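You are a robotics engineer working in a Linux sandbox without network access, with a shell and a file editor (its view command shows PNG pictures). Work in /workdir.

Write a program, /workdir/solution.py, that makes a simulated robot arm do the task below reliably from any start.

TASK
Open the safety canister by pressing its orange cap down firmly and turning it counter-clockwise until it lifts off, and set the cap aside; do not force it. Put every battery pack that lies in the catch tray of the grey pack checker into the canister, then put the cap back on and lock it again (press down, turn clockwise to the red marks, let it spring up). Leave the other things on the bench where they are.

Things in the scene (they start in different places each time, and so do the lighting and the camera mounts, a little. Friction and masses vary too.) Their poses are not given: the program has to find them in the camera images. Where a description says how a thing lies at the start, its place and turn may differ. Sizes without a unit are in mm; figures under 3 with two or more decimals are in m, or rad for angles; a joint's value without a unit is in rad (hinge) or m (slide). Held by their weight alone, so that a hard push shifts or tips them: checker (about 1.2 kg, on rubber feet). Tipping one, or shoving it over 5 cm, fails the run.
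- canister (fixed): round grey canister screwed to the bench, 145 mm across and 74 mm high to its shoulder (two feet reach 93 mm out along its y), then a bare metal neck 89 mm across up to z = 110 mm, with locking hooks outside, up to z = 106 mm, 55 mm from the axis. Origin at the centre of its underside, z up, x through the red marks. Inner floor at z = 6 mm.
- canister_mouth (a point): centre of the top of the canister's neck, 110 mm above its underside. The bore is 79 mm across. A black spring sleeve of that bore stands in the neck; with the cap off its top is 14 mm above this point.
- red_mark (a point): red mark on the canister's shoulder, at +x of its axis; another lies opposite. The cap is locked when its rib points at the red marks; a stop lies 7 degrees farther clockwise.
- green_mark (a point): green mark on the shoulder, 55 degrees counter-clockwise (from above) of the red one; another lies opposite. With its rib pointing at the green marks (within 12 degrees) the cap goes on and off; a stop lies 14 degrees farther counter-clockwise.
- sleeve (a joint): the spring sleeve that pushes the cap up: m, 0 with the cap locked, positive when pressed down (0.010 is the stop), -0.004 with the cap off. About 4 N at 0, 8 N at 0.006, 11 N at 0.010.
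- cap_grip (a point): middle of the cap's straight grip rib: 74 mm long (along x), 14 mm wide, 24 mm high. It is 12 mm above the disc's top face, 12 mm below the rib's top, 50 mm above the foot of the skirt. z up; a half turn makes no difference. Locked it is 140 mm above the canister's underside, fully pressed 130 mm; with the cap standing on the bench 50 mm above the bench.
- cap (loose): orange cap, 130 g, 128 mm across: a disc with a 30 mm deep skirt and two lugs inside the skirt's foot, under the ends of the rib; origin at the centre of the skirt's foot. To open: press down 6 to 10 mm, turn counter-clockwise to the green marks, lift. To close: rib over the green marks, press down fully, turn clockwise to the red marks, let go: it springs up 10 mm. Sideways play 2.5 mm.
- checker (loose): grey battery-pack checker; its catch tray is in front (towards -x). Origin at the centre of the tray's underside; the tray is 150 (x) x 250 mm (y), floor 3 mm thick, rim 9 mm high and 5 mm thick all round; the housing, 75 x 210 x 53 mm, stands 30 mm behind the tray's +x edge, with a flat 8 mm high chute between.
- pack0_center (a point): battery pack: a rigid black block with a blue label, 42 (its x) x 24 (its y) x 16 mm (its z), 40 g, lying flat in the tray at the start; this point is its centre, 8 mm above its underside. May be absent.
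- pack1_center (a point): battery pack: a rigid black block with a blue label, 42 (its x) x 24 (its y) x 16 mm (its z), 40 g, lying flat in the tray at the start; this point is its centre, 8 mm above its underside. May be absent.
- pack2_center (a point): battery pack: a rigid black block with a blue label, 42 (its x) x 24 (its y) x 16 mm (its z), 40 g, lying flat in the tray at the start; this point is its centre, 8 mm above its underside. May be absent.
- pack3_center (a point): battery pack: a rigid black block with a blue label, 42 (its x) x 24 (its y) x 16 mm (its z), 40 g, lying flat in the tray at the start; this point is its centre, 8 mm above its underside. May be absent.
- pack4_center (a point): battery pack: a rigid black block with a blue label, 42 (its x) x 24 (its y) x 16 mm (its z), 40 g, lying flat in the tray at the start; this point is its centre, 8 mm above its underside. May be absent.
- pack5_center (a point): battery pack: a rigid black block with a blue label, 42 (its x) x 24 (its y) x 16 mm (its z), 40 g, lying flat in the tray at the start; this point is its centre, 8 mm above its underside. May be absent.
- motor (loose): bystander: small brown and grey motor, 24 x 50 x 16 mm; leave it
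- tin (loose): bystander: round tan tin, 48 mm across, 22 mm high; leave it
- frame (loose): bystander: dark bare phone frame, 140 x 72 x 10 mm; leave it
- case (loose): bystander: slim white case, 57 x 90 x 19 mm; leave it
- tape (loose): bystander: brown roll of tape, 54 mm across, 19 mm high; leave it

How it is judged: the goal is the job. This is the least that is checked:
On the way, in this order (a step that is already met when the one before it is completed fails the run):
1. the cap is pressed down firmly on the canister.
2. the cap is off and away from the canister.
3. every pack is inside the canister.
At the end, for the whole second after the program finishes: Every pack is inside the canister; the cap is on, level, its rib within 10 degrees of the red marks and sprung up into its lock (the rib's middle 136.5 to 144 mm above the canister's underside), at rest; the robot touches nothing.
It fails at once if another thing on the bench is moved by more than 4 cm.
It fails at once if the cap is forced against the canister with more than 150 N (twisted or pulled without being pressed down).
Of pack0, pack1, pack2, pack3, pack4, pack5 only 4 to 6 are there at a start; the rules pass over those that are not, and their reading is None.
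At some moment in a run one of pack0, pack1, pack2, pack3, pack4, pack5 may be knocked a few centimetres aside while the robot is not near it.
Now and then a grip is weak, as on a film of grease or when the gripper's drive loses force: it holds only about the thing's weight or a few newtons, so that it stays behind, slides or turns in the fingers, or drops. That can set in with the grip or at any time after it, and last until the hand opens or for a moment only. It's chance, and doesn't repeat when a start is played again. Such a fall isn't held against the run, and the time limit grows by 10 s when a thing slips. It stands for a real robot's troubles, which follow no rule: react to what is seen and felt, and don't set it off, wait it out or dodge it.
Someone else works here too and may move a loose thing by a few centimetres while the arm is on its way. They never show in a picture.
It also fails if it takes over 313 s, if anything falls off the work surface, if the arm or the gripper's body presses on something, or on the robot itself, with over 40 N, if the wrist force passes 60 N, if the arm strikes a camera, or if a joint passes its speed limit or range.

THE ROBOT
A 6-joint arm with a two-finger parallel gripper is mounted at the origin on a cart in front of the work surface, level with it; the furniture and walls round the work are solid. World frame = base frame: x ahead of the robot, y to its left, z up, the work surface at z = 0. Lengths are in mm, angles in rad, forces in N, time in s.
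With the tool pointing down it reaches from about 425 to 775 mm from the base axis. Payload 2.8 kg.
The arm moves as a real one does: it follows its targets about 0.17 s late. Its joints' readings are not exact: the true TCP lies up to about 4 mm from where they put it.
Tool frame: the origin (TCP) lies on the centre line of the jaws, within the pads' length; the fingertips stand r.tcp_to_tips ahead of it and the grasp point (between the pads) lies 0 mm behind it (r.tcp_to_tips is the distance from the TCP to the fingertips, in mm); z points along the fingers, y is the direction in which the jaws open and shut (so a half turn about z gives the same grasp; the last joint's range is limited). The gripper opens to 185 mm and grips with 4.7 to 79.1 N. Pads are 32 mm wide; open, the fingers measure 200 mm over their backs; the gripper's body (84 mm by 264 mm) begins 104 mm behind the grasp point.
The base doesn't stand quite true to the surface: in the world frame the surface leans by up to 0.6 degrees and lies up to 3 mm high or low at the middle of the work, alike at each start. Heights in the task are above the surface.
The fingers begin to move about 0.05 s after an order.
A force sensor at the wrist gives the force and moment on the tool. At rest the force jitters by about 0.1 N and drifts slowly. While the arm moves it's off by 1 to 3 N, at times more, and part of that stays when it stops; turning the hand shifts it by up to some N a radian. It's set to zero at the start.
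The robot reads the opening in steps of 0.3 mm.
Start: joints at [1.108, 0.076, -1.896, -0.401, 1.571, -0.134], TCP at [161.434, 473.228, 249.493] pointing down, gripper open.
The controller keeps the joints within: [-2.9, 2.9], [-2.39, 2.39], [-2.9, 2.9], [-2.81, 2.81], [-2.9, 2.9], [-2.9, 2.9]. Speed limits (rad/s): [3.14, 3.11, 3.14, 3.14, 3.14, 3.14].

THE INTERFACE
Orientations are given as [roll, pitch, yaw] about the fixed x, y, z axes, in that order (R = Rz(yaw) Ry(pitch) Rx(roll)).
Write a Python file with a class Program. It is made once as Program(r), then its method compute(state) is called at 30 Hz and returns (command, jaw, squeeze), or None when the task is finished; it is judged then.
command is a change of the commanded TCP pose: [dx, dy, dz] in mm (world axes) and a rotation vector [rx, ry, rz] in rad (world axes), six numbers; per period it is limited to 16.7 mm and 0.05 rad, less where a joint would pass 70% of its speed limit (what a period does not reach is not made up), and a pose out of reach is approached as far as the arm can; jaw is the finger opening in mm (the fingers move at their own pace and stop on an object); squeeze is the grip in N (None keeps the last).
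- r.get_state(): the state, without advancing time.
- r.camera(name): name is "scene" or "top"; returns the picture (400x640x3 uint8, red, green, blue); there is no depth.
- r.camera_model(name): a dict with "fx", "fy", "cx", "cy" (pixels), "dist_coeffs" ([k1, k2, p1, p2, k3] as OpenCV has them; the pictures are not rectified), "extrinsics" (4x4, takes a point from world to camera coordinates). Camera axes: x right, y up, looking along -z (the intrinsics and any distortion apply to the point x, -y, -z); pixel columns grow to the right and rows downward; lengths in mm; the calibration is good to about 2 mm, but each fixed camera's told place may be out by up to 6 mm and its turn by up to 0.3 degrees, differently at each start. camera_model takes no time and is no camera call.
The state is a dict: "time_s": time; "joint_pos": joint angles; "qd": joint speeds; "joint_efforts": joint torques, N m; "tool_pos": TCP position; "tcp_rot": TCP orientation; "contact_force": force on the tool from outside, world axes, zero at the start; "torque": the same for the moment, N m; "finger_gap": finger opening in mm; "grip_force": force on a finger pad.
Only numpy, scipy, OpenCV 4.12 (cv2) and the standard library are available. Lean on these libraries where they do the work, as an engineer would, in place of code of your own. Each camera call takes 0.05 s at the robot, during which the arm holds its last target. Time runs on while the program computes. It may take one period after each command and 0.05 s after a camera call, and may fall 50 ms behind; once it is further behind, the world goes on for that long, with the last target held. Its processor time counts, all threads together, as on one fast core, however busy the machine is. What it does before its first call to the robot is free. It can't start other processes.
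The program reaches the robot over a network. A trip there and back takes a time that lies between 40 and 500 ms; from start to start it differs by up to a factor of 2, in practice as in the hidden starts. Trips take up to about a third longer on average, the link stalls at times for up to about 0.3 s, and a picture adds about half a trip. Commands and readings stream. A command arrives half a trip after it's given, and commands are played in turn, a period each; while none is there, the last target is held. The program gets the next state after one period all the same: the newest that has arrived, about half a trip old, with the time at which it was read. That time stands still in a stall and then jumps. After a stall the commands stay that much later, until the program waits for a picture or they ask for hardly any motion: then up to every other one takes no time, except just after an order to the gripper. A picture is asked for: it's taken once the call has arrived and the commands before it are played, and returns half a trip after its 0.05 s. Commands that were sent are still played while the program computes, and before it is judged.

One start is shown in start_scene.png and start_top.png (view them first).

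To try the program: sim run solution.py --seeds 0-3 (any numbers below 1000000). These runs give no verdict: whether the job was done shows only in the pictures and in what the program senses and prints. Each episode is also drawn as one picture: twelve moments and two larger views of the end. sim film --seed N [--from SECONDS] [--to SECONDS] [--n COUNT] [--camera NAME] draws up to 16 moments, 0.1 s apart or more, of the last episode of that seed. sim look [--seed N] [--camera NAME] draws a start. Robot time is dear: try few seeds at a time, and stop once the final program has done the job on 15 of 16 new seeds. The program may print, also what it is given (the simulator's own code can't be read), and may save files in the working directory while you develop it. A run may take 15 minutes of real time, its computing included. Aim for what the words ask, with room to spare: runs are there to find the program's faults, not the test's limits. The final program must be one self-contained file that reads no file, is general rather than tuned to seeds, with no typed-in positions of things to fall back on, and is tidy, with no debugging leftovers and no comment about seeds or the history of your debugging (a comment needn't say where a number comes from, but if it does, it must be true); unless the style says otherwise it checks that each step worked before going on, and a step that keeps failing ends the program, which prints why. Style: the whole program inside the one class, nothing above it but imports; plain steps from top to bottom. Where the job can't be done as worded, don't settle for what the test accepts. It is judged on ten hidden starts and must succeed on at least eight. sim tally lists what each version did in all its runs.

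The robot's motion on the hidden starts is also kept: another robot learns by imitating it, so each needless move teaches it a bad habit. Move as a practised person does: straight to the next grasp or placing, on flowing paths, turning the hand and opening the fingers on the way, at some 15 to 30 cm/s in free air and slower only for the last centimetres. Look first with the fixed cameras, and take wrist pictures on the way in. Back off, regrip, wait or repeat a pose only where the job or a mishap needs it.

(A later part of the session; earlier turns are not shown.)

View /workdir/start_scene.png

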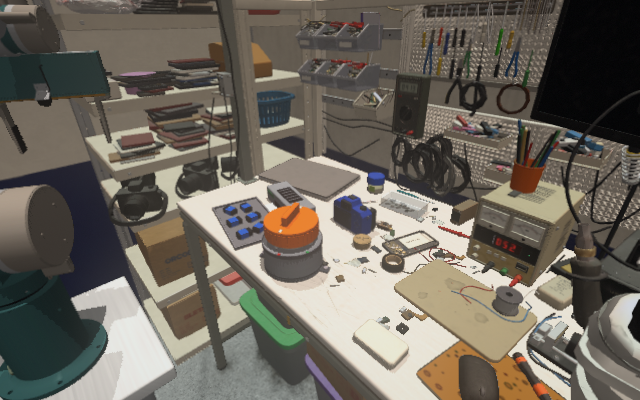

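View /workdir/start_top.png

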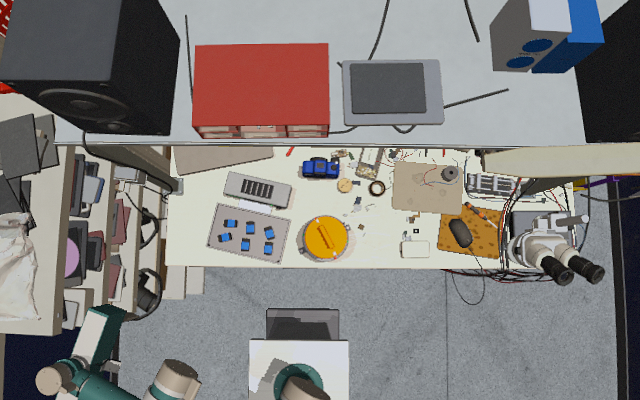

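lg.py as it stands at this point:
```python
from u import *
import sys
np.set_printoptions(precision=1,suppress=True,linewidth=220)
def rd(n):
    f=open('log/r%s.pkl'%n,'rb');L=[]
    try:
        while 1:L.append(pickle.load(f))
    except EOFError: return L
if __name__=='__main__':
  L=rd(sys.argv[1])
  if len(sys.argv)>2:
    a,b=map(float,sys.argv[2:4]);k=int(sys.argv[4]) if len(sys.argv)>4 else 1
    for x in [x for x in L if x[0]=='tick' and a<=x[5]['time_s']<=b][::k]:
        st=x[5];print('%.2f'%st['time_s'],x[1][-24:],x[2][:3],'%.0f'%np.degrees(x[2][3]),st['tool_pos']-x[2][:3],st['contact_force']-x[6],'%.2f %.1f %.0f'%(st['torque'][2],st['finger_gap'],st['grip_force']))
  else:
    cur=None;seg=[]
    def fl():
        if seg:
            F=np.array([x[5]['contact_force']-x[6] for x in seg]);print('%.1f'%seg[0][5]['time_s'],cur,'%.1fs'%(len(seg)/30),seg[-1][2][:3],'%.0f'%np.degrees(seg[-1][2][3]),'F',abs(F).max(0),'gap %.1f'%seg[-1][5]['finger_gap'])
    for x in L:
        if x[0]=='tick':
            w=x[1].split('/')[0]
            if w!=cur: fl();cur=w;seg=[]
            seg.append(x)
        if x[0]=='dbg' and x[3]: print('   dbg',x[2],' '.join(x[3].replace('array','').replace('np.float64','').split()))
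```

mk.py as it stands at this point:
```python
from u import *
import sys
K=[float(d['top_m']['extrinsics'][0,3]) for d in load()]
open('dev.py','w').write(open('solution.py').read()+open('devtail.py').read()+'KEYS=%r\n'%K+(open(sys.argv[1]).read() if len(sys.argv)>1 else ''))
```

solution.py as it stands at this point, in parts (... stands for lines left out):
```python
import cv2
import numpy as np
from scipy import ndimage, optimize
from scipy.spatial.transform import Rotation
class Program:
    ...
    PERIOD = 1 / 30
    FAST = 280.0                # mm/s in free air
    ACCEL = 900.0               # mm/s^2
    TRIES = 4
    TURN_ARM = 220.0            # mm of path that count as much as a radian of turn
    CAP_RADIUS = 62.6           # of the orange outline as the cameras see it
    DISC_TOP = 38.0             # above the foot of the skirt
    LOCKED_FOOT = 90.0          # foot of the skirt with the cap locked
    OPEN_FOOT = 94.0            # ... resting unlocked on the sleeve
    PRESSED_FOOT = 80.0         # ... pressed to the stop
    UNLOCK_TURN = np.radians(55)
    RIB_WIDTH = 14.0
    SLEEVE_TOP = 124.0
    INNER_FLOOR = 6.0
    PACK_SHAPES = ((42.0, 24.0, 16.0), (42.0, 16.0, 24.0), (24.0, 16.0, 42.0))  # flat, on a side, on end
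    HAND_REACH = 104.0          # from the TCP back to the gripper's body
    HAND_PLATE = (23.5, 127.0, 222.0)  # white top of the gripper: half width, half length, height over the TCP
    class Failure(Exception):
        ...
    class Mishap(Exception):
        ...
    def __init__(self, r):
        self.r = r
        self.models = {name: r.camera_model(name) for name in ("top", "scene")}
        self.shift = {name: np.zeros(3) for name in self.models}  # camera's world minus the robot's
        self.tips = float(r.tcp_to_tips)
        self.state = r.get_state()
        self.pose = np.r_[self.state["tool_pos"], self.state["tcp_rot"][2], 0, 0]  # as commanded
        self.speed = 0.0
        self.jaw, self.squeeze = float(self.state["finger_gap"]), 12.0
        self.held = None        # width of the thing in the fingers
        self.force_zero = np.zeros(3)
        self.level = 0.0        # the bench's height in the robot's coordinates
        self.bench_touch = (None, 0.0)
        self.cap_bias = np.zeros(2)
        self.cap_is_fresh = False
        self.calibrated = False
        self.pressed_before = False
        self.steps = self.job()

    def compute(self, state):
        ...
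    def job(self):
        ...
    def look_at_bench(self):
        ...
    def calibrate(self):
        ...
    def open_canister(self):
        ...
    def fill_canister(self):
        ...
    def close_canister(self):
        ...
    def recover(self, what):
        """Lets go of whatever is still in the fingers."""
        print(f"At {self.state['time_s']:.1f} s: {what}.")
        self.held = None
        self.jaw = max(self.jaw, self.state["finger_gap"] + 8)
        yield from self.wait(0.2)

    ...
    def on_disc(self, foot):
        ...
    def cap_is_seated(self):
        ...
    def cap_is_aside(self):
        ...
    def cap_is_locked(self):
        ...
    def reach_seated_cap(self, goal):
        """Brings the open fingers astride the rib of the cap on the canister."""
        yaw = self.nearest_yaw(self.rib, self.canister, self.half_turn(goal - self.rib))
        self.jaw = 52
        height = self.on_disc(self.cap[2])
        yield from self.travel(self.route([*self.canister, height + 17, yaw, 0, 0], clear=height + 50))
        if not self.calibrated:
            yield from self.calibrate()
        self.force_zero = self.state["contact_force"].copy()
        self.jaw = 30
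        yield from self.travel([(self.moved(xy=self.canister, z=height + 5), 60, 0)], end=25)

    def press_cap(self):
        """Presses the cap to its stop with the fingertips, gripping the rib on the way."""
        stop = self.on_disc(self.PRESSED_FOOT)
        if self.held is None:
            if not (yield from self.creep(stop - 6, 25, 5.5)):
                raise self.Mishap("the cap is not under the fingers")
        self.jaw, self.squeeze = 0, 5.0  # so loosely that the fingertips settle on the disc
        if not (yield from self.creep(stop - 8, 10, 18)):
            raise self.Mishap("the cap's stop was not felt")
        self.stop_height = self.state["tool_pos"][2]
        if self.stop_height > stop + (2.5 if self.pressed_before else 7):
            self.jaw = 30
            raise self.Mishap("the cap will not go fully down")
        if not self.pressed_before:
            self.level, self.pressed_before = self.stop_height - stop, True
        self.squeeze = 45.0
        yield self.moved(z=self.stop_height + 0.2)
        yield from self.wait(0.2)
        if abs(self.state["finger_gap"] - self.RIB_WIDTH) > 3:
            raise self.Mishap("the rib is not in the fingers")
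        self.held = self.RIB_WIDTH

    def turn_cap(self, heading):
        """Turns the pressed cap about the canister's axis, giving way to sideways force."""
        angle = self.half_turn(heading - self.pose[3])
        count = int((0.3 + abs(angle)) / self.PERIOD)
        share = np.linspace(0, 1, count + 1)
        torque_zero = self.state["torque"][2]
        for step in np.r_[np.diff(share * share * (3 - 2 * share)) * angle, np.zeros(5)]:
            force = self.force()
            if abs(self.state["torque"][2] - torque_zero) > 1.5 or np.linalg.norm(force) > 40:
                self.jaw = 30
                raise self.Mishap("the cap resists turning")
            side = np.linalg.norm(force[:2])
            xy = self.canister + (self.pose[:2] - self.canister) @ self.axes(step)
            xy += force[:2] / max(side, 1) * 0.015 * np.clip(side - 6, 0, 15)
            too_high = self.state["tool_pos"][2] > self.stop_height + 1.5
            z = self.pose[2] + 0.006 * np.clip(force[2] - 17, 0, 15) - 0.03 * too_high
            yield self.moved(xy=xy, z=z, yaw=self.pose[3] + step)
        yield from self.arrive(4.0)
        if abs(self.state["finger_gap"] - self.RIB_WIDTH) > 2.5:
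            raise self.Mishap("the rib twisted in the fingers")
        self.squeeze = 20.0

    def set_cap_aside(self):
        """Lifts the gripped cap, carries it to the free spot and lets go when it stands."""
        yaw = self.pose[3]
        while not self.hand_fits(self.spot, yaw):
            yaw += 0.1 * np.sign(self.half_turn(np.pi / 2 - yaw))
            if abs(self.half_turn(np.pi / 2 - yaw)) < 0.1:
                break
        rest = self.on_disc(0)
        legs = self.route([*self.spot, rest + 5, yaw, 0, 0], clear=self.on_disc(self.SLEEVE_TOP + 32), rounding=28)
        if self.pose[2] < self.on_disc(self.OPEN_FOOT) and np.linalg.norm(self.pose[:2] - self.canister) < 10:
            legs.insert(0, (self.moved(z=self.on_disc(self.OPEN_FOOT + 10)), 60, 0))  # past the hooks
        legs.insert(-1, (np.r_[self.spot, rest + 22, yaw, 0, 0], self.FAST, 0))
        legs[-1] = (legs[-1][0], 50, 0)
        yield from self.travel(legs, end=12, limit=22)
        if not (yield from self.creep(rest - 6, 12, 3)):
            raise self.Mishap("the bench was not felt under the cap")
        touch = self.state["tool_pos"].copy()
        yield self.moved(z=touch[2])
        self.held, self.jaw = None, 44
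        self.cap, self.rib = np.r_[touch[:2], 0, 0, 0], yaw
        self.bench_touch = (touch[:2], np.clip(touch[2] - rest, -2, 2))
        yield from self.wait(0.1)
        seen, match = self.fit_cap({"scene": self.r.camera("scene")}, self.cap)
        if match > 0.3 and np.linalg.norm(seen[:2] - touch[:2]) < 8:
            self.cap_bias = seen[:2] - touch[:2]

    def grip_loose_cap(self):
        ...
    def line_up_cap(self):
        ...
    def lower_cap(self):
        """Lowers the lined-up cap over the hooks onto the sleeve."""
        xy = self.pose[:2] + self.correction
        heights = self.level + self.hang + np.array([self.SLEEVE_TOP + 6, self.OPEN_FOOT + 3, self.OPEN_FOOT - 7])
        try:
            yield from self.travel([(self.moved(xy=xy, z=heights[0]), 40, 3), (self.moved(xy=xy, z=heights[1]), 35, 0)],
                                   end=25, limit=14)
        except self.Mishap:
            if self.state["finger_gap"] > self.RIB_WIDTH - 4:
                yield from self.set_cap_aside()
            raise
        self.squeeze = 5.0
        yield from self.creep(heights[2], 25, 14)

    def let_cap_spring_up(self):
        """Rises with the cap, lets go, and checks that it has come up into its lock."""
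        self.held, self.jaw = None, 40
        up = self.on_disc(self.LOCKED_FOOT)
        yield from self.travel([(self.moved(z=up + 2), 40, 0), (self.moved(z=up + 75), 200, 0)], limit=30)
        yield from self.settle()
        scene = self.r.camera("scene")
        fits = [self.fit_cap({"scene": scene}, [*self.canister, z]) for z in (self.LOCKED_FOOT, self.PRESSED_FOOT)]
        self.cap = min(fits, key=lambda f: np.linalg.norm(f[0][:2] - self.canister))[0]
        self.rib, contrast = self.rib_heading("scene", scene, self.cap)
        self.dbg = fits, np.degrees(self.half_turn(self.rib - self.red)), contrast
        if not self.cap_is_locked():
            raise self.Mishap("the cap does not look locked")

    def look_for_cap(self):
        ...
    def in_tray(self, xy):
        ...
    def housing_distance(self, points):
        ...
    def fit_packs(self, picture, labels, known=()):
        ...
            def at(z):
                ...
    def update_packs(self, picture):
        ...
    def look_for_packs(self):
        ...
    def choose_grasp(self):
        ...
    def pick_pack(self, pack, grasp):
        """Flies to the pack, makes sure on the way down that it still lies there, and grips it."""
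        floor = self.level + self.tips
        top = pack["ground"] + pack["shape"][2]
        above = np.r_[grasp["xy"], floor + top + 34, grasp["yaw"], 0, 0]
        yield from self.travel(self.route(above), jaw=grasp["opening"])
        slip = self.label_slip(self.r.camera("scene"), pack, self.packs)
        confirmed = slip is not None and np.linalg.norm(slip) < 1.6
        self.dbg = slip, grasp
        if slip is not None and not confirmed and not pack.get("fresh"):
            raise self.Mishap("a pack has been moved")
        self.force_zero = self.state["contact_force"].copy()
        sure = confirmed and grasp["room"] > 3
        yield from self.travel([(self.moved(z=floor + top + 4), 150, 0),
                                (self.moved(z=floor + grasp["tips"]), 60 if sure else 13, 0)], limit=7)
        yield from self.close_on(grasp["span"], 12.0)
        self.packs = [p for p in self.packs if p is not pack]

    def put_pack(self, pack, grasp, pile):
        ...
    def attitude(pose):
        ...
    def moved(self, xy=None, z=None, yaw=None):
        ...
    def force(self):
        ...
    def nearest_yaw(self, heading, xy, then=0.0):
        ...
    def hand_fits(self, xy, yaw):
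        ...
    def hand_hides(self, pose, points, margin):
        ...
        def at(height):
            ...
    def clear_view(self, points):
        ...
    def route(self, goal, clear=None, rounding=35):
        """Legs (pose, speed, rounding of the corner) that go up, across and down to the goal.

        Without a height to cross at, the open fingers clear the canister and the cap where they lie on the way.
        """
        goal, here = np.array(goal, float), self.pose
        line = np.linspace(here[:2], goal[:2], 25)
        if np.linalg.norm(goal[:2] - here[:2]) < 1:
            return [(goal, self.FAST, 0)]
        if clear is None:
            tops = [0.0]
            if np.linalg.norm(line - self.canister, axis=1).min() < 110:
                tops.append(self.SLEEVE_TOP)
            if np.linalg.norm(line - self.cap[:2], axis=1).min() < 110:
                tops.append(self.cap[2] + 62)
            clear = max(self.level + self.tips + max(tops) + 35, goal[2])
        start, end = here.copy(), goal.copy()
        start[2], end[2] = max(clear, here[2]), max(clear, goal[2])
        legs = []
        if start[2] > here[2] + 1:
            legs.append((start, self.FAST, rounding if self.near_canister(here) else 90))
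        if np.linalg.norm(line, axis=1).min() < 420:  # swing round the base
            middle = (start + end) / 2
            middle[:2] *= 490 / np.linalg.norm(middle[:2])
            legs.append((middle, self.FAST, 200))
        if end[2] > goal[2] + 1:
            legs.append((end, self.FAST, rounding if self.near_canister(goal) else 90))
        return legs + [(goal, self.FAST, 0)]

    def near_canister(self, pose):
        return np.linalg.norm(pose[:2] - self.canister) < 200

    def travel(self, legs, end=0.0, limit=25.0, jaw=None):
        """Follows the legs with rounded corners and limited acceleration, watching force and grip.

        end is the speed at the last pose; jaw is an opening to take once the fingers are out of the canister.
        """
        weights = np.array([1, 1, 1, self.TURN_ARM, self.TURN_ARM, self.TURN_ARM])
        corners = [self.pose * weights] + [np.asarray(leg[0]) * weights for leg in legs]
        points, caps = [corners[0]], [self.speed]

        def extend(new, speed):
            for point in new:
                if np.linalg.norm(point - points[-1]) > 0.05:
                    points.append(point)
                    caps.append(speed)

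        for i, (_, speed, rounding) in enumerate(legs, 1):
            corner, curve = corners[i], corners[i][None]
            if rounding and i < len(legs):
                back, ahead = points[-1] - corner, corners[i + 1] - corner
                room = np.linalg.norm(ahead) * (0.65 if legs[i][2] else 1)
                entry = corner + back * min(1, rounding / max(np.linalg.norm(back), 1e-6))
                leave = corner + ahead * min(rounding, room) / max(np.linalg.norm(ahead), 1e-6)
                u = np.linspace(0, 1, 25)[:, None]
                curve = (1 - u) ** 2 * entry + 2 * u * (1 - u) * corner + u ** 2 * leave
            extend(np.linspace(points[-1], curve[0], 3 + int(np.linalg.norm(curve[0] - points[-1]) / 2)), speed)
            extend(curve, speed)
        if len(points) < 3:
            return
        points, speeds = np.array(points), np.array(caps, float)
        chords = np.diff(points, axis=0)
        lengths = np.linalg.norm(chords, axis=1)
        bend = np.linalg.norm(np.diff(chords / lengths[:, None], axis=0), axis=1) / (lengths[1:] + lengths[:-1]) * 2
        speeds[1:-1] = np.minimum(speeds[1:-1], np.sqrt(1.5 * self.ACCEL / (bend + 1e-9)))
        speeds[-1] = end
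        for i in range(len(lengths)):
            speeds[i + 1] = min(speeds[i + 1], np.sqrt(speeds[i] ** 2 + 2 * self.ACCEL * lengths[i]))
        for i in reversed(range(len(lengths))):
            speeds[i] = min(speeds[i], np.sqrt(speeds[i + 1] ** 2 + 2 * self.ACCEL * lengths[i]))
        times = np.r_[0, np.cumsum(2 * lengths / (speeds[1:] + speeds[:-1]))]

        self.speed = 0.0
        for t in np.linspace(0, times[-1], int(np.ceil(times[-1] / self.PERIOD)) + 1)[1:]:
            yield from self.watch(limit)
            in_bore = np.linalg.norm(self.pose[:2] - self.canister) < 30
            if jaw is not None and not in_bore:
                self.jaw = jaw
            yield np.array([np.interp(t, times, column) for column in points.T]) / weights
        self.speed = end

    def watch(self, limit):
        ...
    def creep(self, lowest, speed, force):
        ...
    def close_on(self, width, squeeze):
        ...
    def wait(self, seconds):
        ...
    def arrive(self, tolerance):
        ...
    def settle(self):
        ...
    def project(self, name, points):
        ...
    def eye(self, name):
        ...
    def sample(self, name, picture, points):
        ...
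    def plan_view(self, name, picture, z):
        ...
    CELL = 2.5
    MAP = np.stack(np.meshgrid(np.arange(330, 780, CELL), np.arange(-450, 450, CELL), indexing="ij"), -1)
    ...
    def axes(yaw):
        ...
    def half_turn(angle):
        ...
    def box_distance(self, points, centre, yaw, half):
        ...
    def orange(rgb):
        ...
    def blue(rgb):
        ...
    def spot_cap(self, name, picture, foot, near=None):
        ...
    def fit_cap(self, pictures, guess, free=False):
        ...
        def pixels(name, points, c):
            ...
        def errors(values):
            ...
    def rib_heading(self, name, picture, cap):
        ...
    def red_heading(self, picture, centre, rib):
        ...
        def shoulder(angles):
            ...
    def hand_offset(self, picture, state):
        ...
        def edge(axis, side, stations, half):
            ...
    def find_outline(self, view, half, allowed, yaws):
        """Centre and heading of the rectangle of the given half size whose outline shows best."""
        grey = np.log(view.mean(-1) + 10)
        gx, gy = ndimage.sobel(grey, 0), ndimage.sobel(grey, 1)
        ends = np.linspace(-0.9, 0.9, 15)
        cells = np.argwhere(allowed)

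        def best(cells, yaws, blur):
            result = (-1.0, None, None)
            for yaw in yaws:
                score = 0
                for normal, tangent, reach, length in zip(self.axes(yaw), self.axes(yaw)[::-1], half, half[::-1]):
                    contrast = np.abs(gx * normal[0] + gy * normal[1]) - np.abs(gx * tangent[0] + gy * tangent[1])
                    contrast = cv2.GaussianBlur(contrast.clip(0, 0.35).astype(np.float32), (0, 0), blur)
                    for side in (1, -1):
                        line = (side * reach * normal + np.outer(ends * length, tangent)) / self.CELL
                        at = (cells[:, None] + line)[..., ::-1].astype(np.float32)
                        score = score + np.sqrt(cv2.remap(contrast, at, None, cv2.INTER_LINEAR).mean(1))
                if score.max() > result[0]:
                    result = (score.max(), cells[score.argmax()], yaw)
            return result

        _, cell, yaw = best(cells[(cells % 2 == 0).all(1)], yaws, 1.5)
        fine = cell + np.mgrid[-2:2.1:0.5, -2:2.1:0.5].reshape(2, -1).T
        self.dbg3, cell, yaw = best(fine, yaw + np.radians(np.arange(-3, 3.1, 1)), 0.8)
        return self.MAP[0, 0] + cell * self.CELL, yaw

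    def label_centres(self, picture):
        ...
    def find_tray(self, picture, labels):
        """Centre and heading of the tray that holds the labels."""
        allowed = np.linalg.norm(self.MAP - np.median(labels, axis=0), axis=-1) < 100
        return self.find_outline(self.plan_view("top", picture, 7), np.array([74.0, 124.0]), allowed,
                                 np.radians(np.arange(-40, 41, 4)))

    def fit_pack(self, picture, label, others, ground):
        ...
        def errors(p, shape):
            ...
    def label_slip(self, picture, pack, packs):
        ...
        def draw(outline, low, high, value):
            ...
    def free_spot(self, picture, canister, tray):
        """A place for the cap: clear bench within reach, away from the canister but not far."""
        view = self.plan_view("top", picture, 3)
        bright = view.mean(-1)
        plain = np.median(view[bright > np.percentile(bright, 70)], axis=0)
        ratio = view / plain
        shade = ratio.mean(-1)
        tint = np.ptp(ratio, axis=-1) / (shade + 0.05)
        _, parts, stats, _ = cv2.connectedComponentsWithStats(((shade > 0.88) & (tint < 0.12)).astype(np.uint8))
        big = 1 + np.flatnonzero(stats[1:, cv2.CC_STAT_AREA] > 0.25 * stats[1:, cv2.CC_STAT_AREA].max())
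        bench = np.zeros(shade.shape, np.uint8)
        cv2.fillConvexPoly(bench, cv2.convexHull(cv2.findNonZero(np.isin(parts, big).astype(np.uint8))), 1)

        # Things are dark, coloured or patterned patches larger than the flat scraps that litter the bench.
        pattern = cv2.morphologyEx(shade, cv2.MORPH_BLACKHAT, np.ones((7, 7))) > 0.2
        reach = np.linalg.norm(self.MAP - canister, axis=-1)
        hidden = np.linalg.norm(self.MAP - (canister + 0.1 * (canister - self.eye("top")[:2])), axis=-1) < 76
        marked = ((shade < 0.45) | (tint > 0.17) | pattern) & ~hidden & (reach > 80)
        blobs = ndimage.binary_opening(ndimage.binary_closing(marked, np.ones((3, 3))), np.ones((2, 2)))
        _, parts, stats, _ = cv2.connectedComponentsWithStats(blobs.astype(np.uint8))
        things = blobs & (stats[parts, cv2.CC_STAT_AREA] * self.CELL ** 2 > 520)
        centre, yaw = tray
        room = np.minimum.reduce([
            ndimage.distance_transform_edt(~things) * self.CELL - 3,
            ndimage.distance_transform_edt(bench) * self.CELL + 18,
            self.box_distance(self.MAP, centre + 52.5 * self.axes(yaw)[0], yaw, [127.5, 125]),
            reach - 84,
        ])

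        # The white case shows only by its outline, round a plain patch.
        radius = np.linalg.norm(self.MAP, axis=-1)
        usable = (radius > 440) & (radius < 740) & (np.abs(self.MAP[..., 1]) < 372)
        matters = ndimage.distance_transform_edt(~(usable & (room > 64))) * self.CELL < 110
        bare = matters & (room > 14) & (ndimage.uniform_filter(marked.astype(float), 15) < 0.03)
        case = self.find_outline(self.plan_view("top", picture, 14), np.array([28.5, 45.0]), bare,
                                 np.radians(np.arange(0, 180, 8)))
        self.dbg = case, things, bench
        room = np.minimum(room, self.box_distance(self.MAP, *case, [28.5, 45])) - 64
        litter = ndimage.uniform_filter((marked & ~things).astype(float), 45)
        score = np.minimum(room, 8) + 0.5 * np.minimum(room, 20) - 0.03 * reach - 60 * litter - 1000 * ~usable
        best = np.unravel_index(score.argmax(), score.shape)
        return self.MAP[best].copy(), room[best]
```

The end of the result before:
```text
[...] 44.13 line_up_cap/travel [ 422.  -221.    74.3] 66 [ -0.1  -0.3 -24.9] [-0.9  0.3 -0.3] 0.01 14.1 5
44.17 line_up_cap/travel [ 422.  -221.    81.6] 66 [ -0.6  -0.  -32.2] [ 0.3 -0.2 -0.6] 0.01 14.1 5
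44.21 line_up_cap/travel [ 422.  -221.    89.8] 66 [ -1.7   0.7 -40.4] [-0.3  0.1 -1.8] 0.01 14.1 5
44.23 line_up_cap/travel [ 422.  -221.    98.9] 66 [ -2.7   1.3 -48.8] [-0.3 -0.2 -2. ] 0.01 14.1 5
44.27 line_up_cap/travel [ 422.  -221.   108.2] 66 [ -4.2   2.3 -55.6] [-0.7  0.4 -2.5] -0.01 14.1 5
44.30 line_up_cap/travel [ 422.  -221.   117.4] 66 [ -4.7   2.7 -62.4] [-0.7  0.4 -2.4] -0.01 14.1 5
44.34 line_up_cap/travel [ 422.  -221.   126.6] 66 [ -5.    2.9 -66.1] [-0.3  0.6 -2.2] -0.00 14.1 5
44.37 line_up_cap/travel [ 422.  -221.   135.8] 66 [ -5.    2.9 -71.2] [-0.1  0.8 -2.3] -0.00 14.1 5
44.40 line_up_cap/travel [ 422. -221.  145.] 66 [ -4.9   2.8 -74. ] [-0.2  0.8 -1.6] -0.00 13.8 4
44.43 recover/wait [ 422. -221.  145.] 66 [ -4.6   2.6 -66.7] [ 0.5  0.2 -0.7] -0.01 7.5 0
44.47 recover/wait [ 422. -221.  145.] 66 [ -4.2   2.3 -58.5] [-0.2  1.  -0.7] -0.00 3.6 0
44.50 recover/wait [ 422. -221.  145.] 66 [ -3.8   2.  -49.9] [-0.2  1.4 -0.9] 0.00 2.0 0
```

```bash
cd /workdir; python3 - <<'E'
s=open('solution.py').read()
def rep(a,b,n=1):
    global s
    assert s.count(a)>=1,a
    s=s.replace(a,b)
rep('''        self.jaw = 30
        yield from self.travel([(self.moved(xy=self.canister, z=height + 5), 60, 0)], end=25)
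''','''        yield from self.travel([(self.moved(xy=self.canister, z=height + 7), 60, 0)], end=25)
        self.jaw, self.squeeze = self.RIB_WIDTH + 1.5, 5.0  # fingertips that slide on the disc would drag the cap
''')
rep('''        self.jaw, self.squeeze = 0, 5.0  # so loosely that the fingertips settle on the disc
''','''        self.jaw = self.RIB_WIDTH + 1  # so that the fingertips settle on the disc
''')
rep('''        self.squeeze = 45.0
        yield self.moved(z=self.stop_height + 0.2)''','''        self.jaw, self.squeeze = 0, 45.0
        yield self.moved(z=self.stop_height + 1.0)''')
rep("            self.jaw = 30\n            raise self.Mishap(\"the cap will","            raise self.Mishap(\"the cap will")
rep("                self.jaw = 30\n                raise","                raise")
rep("z = self.pose[2] + 0.006 * np.clip(force[2] - 17, 0, 15) - 0.03 * too_high","z = self.pose[2] + 0.01 * np.clip(force[2] - 14, 0, 10) - 0.05 * too_high")
rep("self.held, self.jaw = None, 44\n","self.held, self.jaw = None, self.RIB_WIDTH + 3\n")
rep("        self.held, self.jaw = None, 40\n","        self.held, self.jaw = None, self.RIB_WIDTH + 3\n")
rep("        yield self.moved(z=touch[2])\n","        yield self.moved(z=touch[2] + 1)\n")
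rep('''        self.squeeze = 5.0
        yield from self.creep(heights[2], 25, 14)''','''        yield from self.creep(heights[2], 25, 14)''')
rep('''            in_bore = np.linalg.norm(self.pose[:2] - self.canister) < 30
            if jaw is not None and not in_bore:''','''            if jaw is not None and (np.linalg.norm(self.pose[:2] - start[:2]) > 40 or t > 0.7 * times[-1]):''')
rep("        self.speed = 0.0\n        for t in","        start, self.speed = self.pose.copy(), 0.0\n        for t in")
rep("jaw is an opening to take once the fingers are out of the canister.","jaw is an opening to take on the way, clear of the starting place.")
rep('''        self.jaw = 52
        height''','''        height''')
rep("height + 17, yaw, 0, 0], clear=height + 50))","height + 17, yaw, 0, 0], clear=height + 50), jaw=52)")
rep("self.jaw = max(self.jaw, self.state[\"finger_gap\"] + 8)","self.jaw = max(self.jaw, self.state[\"finger_gap\"] + 4)")
rep("ndimage.distance_transform_edt(bench) * self.CELL + 18,","edge + 20,")
rep("        centre, yaw = tray\n","        centre, yaw = tray\n        edge = ndimage.distance_transform_edt(bench) * self.CELL\n")
rep("- 0.03 * reach - 60 * litter - 1000 * ~usable","+ 0.3 * np.minimum(edge, 80)\n        score -= 0.04 * reach + 60 * litter + 1000 * ~usable")
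rep("        self.dbg3, cell, yaw = best(fine,","        contrast, cell, yaw = best(fine,")
rep("        return self.MAP[0, 0] + cell * self.CELL, yaw\n","        return self.MAP[0, 0] + cell * self.CELL, yaw, contrast\n")
rep('''                                 np.radians(np.arange(-40, 41, 4)))''','''                                 np.radians(np.arange(-40, 41, 4)))[:2]''')
rep("        case = self.find_outline(","        *case, contrast = self.find_outline(")
rep('''        room = np.minimum(room, self.box_distance(self.MAP, *case, [28.5, 45])) - 64
''','''        if contrast > 1.55:
            room = np.minimum(room, self.box_distance(self.MAP, *case, [28.5, 45]))
        room -= 64
''')
rep("60 if sure else 13","60 if sure else 18")
rep("self.on_disc(self.SLEEVE_TOP + 32), rounding=28","self.on_disc(self.SLEEVE_TOP + 24), rounding=22")
rep('''            legs.append((start, self.FAST, rounding if''','''            in_bore = np.linalg.norm(here[:2] - self.canister) < 30
            legs.append((start, 190 if in_bore else self.FAST, rounding if''')
open('solution.py','w').write(s)
E
sed -i 's/p.dbg3,/0,/' off.py; OMP_NUM_THREADS=1 python3 off.py | cut -c26-56 | paste - - - -
cat > bore.py <<'E'
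from lg import *
T=[]
for n in sys.argv[1:]:
  L=rd(n);m=L[0][1] if L[0][0]=='models' else None
  c=[x for x in L if x[0]=='tick' and 'turn_cap' in x[1]][0][2]
  for x in L:
    if x[0]=='pic' and x[1]=='top' and np.linalg.norm(x[3]['tool_pos'][:2]-c[:2])>90:
        o=ortho(x[2],m['top'],100,c[0]-80,c[0]+80,c[1]-80,c[1]+80,.4)[...,::-1].copy();cv2.putText(o,'%s %.1f'%(n,x[3]['time_s']),(5,25),0,.8,(0,0,255),2);T.append(o)
cv2.imwrite('t.png',grid(T,4))
E
python3 bore.py 3; python3 mk.py; sim run dev.py --seeds 0-2; for i in 0 1 2; do python3 lg.py $i | grep -v "dbg pick_pack"; done
```

View /workdir/t.png

```text
[447.5 -92.5] room 20 [-1. -1.]	02.5 367.5] room 21 [-0.2 -1. ]	[ 530.  -247.5] room 9 [-0.4 -0	[ 445. -230.] room 15 [ 0.1 -0.
[517.5 -27.5] room 14 [-1.5 -0.	[ 427.5 -242.5] room 13 [-0.9 -	[ 507.5 -262.5] room 20 [-0.6 -	[ 450. -220.] room 22 [-0.1 -0.
[465.   -2.5] room 14 [-1.4 -1.	75.  -52.5] room 20 [ 0.4 -1.1]	437.5  52.5] room 16 [-0.9 -1. 	 [ 457.5 -262.5] room 23 [-0.4 
 [ 447.5 -217.5] room 17 [-0.4 	 [ 450.  -232.5] room 20 [-0.4 	 [ 445. -190.] room 20 [-0.4 -0	 [ 445. -235.] room 20 [-0.6 -0
 [ 460. -235.] room 20 [ 0.4 -1	 [ 460.  -207.5] room 21 [ 0. -	 447.5 -185. ] room 20 [-0.1 -0	 [ 512.5 -247.5] room 18 [-0.1 
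 [ 442.5 -170. ] room 20 [ 0.  	 [ 452.5 -160. ] room 21 [-0.9 	 [ 455. -210.] room 21 [ 0.  -0	 [547.5 -20. ] room 11 [-0.9 -0
 [457.5 370. ] room 20 [ 0.6 -0	 [ 505. -255.] room 18 [ 0.5 -0	 [550. 365.] room 20 [-0.4 -0.4	 452.5 -202.5] room 20 [ 0.4 -0
 [ 510.  -257.5] room 20 [ 0.4 	 [ 460. -180.] room 20 [ 0.1 -1	447.5 -55. ] room 20 [ 0.4 -0.6	 [485.  30.] room 20 [-0.8 -0.6
 [ 497.5 -260. ] room 21 [-0.1 	 [ 500.  -272.5] room 20 [ 0.2 	 [530. 345.] room 20 [ 0.6 -0.4	 [ 445. -230.] room 20 [-0.6 -0
 [ 460. -230.] room 21 [-0.2 -1	 [472.5 -40. ] room 20 [1.2 0. 	 [ 455.  -157.5] room 21 [-0.1 	 [ 462.5 -260. ] room 29 [-0.1 
-92.5 152.6 -10. ] [554.5 351.1			
seed 0: ran (54.83 s, 0.65 s of it while the program computed)
  peaks (forces smoothed over 0.04 s; joint_speed as a share of its limit): {'wrist_N': 24.97, 'joint_speed': 0.43}
  printed:
    /workdir/log/r0.pkl
    At 21.1 s: it slipped out of the fingers.
    Done: 4 packs in the canister, cap locked.
seed 1: stopped at 23.10 s: the arm or the gripper's body pressed on something with over 40 N (gripper body/arm wrist3 on lead_left_c0) (23.1 s, 0.66 s of it while the program computed)
  peaks (forces smoothed over 0.04 s; joint_speed as a share of its limit): {'wrist_N': 40.21, 'joint_speed': 0.41}
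  printed:
    /workdir/log/r1.pkl
    At 7.5 s: the rib twisted in the fingers.
    At 13.9 s: the rib twisted in the fingers.
seed 2: ran (58.83 s, 0.43 s of it while the program computed)
  peaks (forces smoothed over 0.04 s; joint_speed as a share of its limit): {'wrist_N': 27.1, 'joint_speed': 0.4}
  printed:
    /workdir/log/r2.pkl
    Done: 5 packs in the canister, cap locked.
seed 0 drawn, picture: /workdir/pics/film_48_0.png
seed 1 drawn, picture: /workdir/pics/film_48_1.png
seed 2 drawn, picture: /workdir/pics/film_48_2.png
3 run
   dbg reach_seated_cap/travel ([(-0.3427712321281433), (-0.2842124477028847)], [(-7.5779711983420635), (-6.805077148206307)])
0.0 reach_seated_cap 3.9s [577.    3.4 146. ] -38 F [ 6.7 12.   1.9] gap 52.2
4.8 press_cap 1.3s [577.    3.4 130. ] -38 F [ 9.7  3.2 23.9] gap 13.8
6.0 turn_cap 1.4s [577.1   3.5 131.8] 16 F [ 2.5  7.1 21.6] gap 14.1
7.5 set_cap_aside 3.1s [443.3 -98.3  50.4] 16 F [ 6.9  8.9 19.6] gap 14.1
10.5 pick_pack 3.1s [506.3 303.2  19. ] -1 F [ 6.5  9.2 24.7] gap 23.9
13.9 put_pack 3.1s [577.    3.4  29. ] -1 F [1.6 2.6 3.7] gap 23.9
17.1 pick_pack 3.3s [498.5 235.2  19. ] -29 F [2.  4.7 3.3] gap 23.9
20.7 put_pack 0.5s [498.9 234.2 104.6] -29 F [1.8 0.6 2.8] gap 21.6
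21.1 recover 0.2s [498.9 234.2 104.6] -29 F [2.4 1.  2.1] gap 3.9
21.3 look_for_packs 1.6s [349.7 283.2 185. ] -29 F [3.3 1.2 4.5] gap 14.8
22.9 pick_pack 2.1s [495.3 233.4  19. ] -29 F [3.1 1.5 2.8] gap 23.9
25.6 put_pack 3.1s [577.    3.4  41. ] -29 F [2.3 3.2 3.4] gap 23.9
28.8 pick_pack 3.5s [541.1 161.8  19. ] -82 F [3.9 5.2 2.8] gap 23.9
32.8 put_pack 2.5s [577.    3.4  57. ] -82 F [1.4 3.9 2.2] gap 23.9
35.3 pick_pack 2.9s [463.2 169.1  23. ] -93 F [2.3 4.2 2.3] gap 23.9
38.5 put_pack 2.4s [577.    3.4  77. ] -93 F [2.4 1.8 4.7] gap 23.9
40.9 grip_loose_cap 4.0s [443.4 -98.5  50.4] 16 F [ 7.1 10.1  5.9] gap 14.1
45.0 line_up_cap 2.1s [577.    3.4 188. ] 16 F [2.1 1.9 6.3] gap 13.8
   dbg lower_cap/travel (([576.43, 3.25, 136.31, 0. , 0. ]), ([576.67, 4.13, 136.31, 0. , 0. ]), (0.8586956521739131), ([575.06, 2.47, 137.74, 0.01, 0.01]), (0.5543478260869565))
47.1 lower_cap 1.6s [577.4   2.6 137. ] 16 F [1.  0.7 2. ] gap 14.1
49.1 press_cap 1.3s [577.4   2.6 130. ] 16 F [ 9.6  3.  24.5] gap 13.8
50.4 turn_cap 1.5s [576.7   2.5 131.6] -39 F [ 3.4  9.2 23.1] gap 13.8
51.9 let_cap_spring_up 1.5s [576.7   2.5 214. ] -39 F [ 6.5  8.9 10.9] gap 17.1
   dbg end ([(([574.53, 3.44, 90. , 0. , 0. ]), (0.8260869565217391)), (([585.58, 16.74, 80. , 0. , 0. ]), (0.532608695652174))], (-0.5000000000000198), np.float32(0.19975355))
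   dbg end (([577.04, 3.38]), (0.0008839733442584929), {'top': ([3.36, 3.18, 0. ]), 'scene': ([5.11, 8.46, 0. ])}, (([443.4 , -98.53]), (0.3978358843800933)), ([-1.26, -3.24]), (([498.75, 220. ]), (0.10471975511965978)))
   dbg reach_seated_cap/travel ([(1.462335238691236), (3.7816074565052986)], [(-5.047512126691414), (-2.9661294041257915)])
0.0 reach_seated_cap 4.0s [ 501.7 -170.6  146. ] 36 F [4.3 2.4 2.1] gap 52.2
4.8 press_cap 1.2s [ 501.7 -170.6  129.6] 36 F [ 9.3  5.2 26.5] gap 13.8
6.0 turn_cap 1.4s [ 501.8 -170.6  131.2] 91 F [ 5.4  5.2 20. ] gap 52.8
7.5 recover 0.2s [ 501.8 -170.6  131.2] 91 F [10.9  2.8 19.2] gap 54.4
7.6 look_for_cap 1.6s [ 404.5 -293.9  184.6] 91 F [11.2  4.  11.2] gap 57.1
   dbg reach_seated_cap/travel ([(([ 495.49, -175.31, 21.01, 0.02, 0.41]), (0.24456521739130435)), (([ 499.66, -170.27, 84.88, -0.03, 0.01]), (0.7336956521739131)), (([ 499.67, -170.27, 84.88, -0.03, 0.01]), (0.7336956521739131)), (([ 499.28, -171.82, 87.59, -0.09, -0. ]), (0.6467391304347826))], np.float32(0.7027894))
9.5 reach_seated_cap 1.5s [ 501.7 -170.6  140.5] 44 F [4.1 2.5 2.7] gap 52.2
11.6 press_cap 1.0s [ 501.7 -170.6  129.6] 44 F [10.   2.9 27.8] gap 13.8
12.6 turn_cap 1.3s [ 501.8 -170.6  130.7] 91 F [ 6.6  6.7 22.7] gap 53.1
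13.9 recover 0.2s [ 501.8 -170.6  130.7] 91 F [10.5  0.7 15.3] gap 56.7
14.1 look_for_cap 1.6s [ 404.5 -293.9  184.6] 91 F [ 9.7  4.1 10.7] gap 58.1
   dbg reach_seated_cap/travel ([(([ 495.85, -176.49, 18.88, 0.05, 0.4 ]), (0.266304347826087)), (([ 499.83, -171.36, 84.91, -0.03, 0.01]), (0.7554347826086957)), (([ 499.83, -171.36, 84.91, -0.03, 0.01]), (0.7554347826086957)), (([ 502.37, -170.6 , 87.57, -0.02, -0.09]), (0.6739130434782609))], np.float32(0.6893856))
16.0 reach_seated_cap 1.5s [ 501.7 -170.6  140.5] 44 F [2.9 2.1 3.3] gap 52.2
18.0 press_cap 1.0s [ 501.7 -170.6  129.6] 44 F [10.4  3.9 28.8] gap 14.1
19.0 turn_cap 1.3s [ 501.9 -170.6  130.6] 91 F [ 6.7  4.6 22.3] gap 13.8
   dbg reach_seated_cap/travel ([(-2.8985429590398617), (-2.5565355122089386)], [(-4.663989905155066), (-3.9398555611119126)])
0.0 reach_seated_cap 4.1s [ 467.  -109.2  146. ] -34 F [3.9 2.4 1.8] gap 52.2
5.0 press_cap 1.2s [ 467.  -109.2  130.1] -34 F [11.2  3.6 25.3] gap 13.8
6.2 turn_cap 1.5s [ 467.  -109.2  130.9] 22 F [ 6.3  2.4 20. ] gap 13.8
7.7 set_cap_aside 3.2s [ 529.9 -252.6   49.3] 22 F [ 8.6  2.6 14.7] gap 14.1
10.9 pick_pack 3.6s [539.1 150.2  19.1] 21 F [ 4.1  3.2 11.2] gap 23.9
14.9 put_pack 3.1s [ 467.  -109.2   29.1] 21 F [1.9 2.6 4. ] gap 23.9
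18.0 pick_pack 3.4s [490.2 152.1  19.1] 35 F [1.7 1.8 3.8] gap 23.9
21.8 put_pack 2.9s [ 467.  -109.2   41.1] 35 F [2.3 3.  2.9] gap 23.9
24.8 pick_pack 3.8s [523.4  70.1  19.1] 72 F [2.2 2.8 2.9] gap 23.9
29.1 put_pack 2.9s [ 467.  -109.2   57.1] 72 F [1.8 1.7 3.6] gap 23.9
31.9 pick_pack 3.8s [470.5 223.9  19.1] 0 F [4.3 2.1 3.6] gap 23.9
36.2 put_pack 3.1s [ 467.  -109.2   73.1] 0 F [3.1 2.8 3.3] gap 23.9
39.3 pick_pack 3.3s [536.3 238.7  23.1] 17 F [2.1 2.4 3.2] gap 23.9
43.0 put_pack 3.1s [ 467.  -109.2   93.1] 17 F [2.3 4.2 3.6] gap 23.9
46.1 grip_loose_cap 2.8s [ 529.8 -252.6   49.3] 22 F [2.4 4.2 3.4] gap 14.1
49.1 line_up_cap 1.9s [ 467.  -109.2  188.1] 22 F [1.7 2.2 4.7] gap 13.8
   dbg lower_cap/travel (([ 466.68, -109.19, 136.82, 0. , 0. ]), ([ 466.63, -111.08, 136.82, 0. , 0. ]), (0.8586956521739131), ([ 467.02, -110.19, 136.25, 0.01, 0.01]), (0.5543478260869565))
51.0 lower_cap 1.6s [ 467.4 -107.2  137.1] 22 F [0.8 0.8 1.5] gap 14.1
53.0 press_cap 1.3s [ 467.4 -107.2  130.2] 22 F [11.  7. 27.] gap 13.8
54.3 turn_cap 1.4s [ 468.8 -108.4  131.7] -33 F [ 3.2  2.8 22.3] gap 13.8
55.7 let_cap_spring_up 1.6s [ 468.8 -108.4  214.1] -33 F [ 2.9  2.7 11.3] gap 17.1
   dbg end ([(([ 467.44, -106.19, 90. , 0. , 0. ]), (0.9347826086956522)), (([475.57, -94.82, 80. , 0. , 0. ]), (0.5652173913043478))], (0.0), np.float32(0.4694032))
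   dbg end (([ 467. , -109.16]), (0.09973719574745132), {'top': ([4. , 3.61, 0. ]), 'scene': ([-3.72, 6.57, 0. ])}, (([ 529.78, -252.62]), (-0.7506198672747004)), ([ 0.79, -1.96]), (([523.61, 148.66]), (0.13962634015954636)))
```

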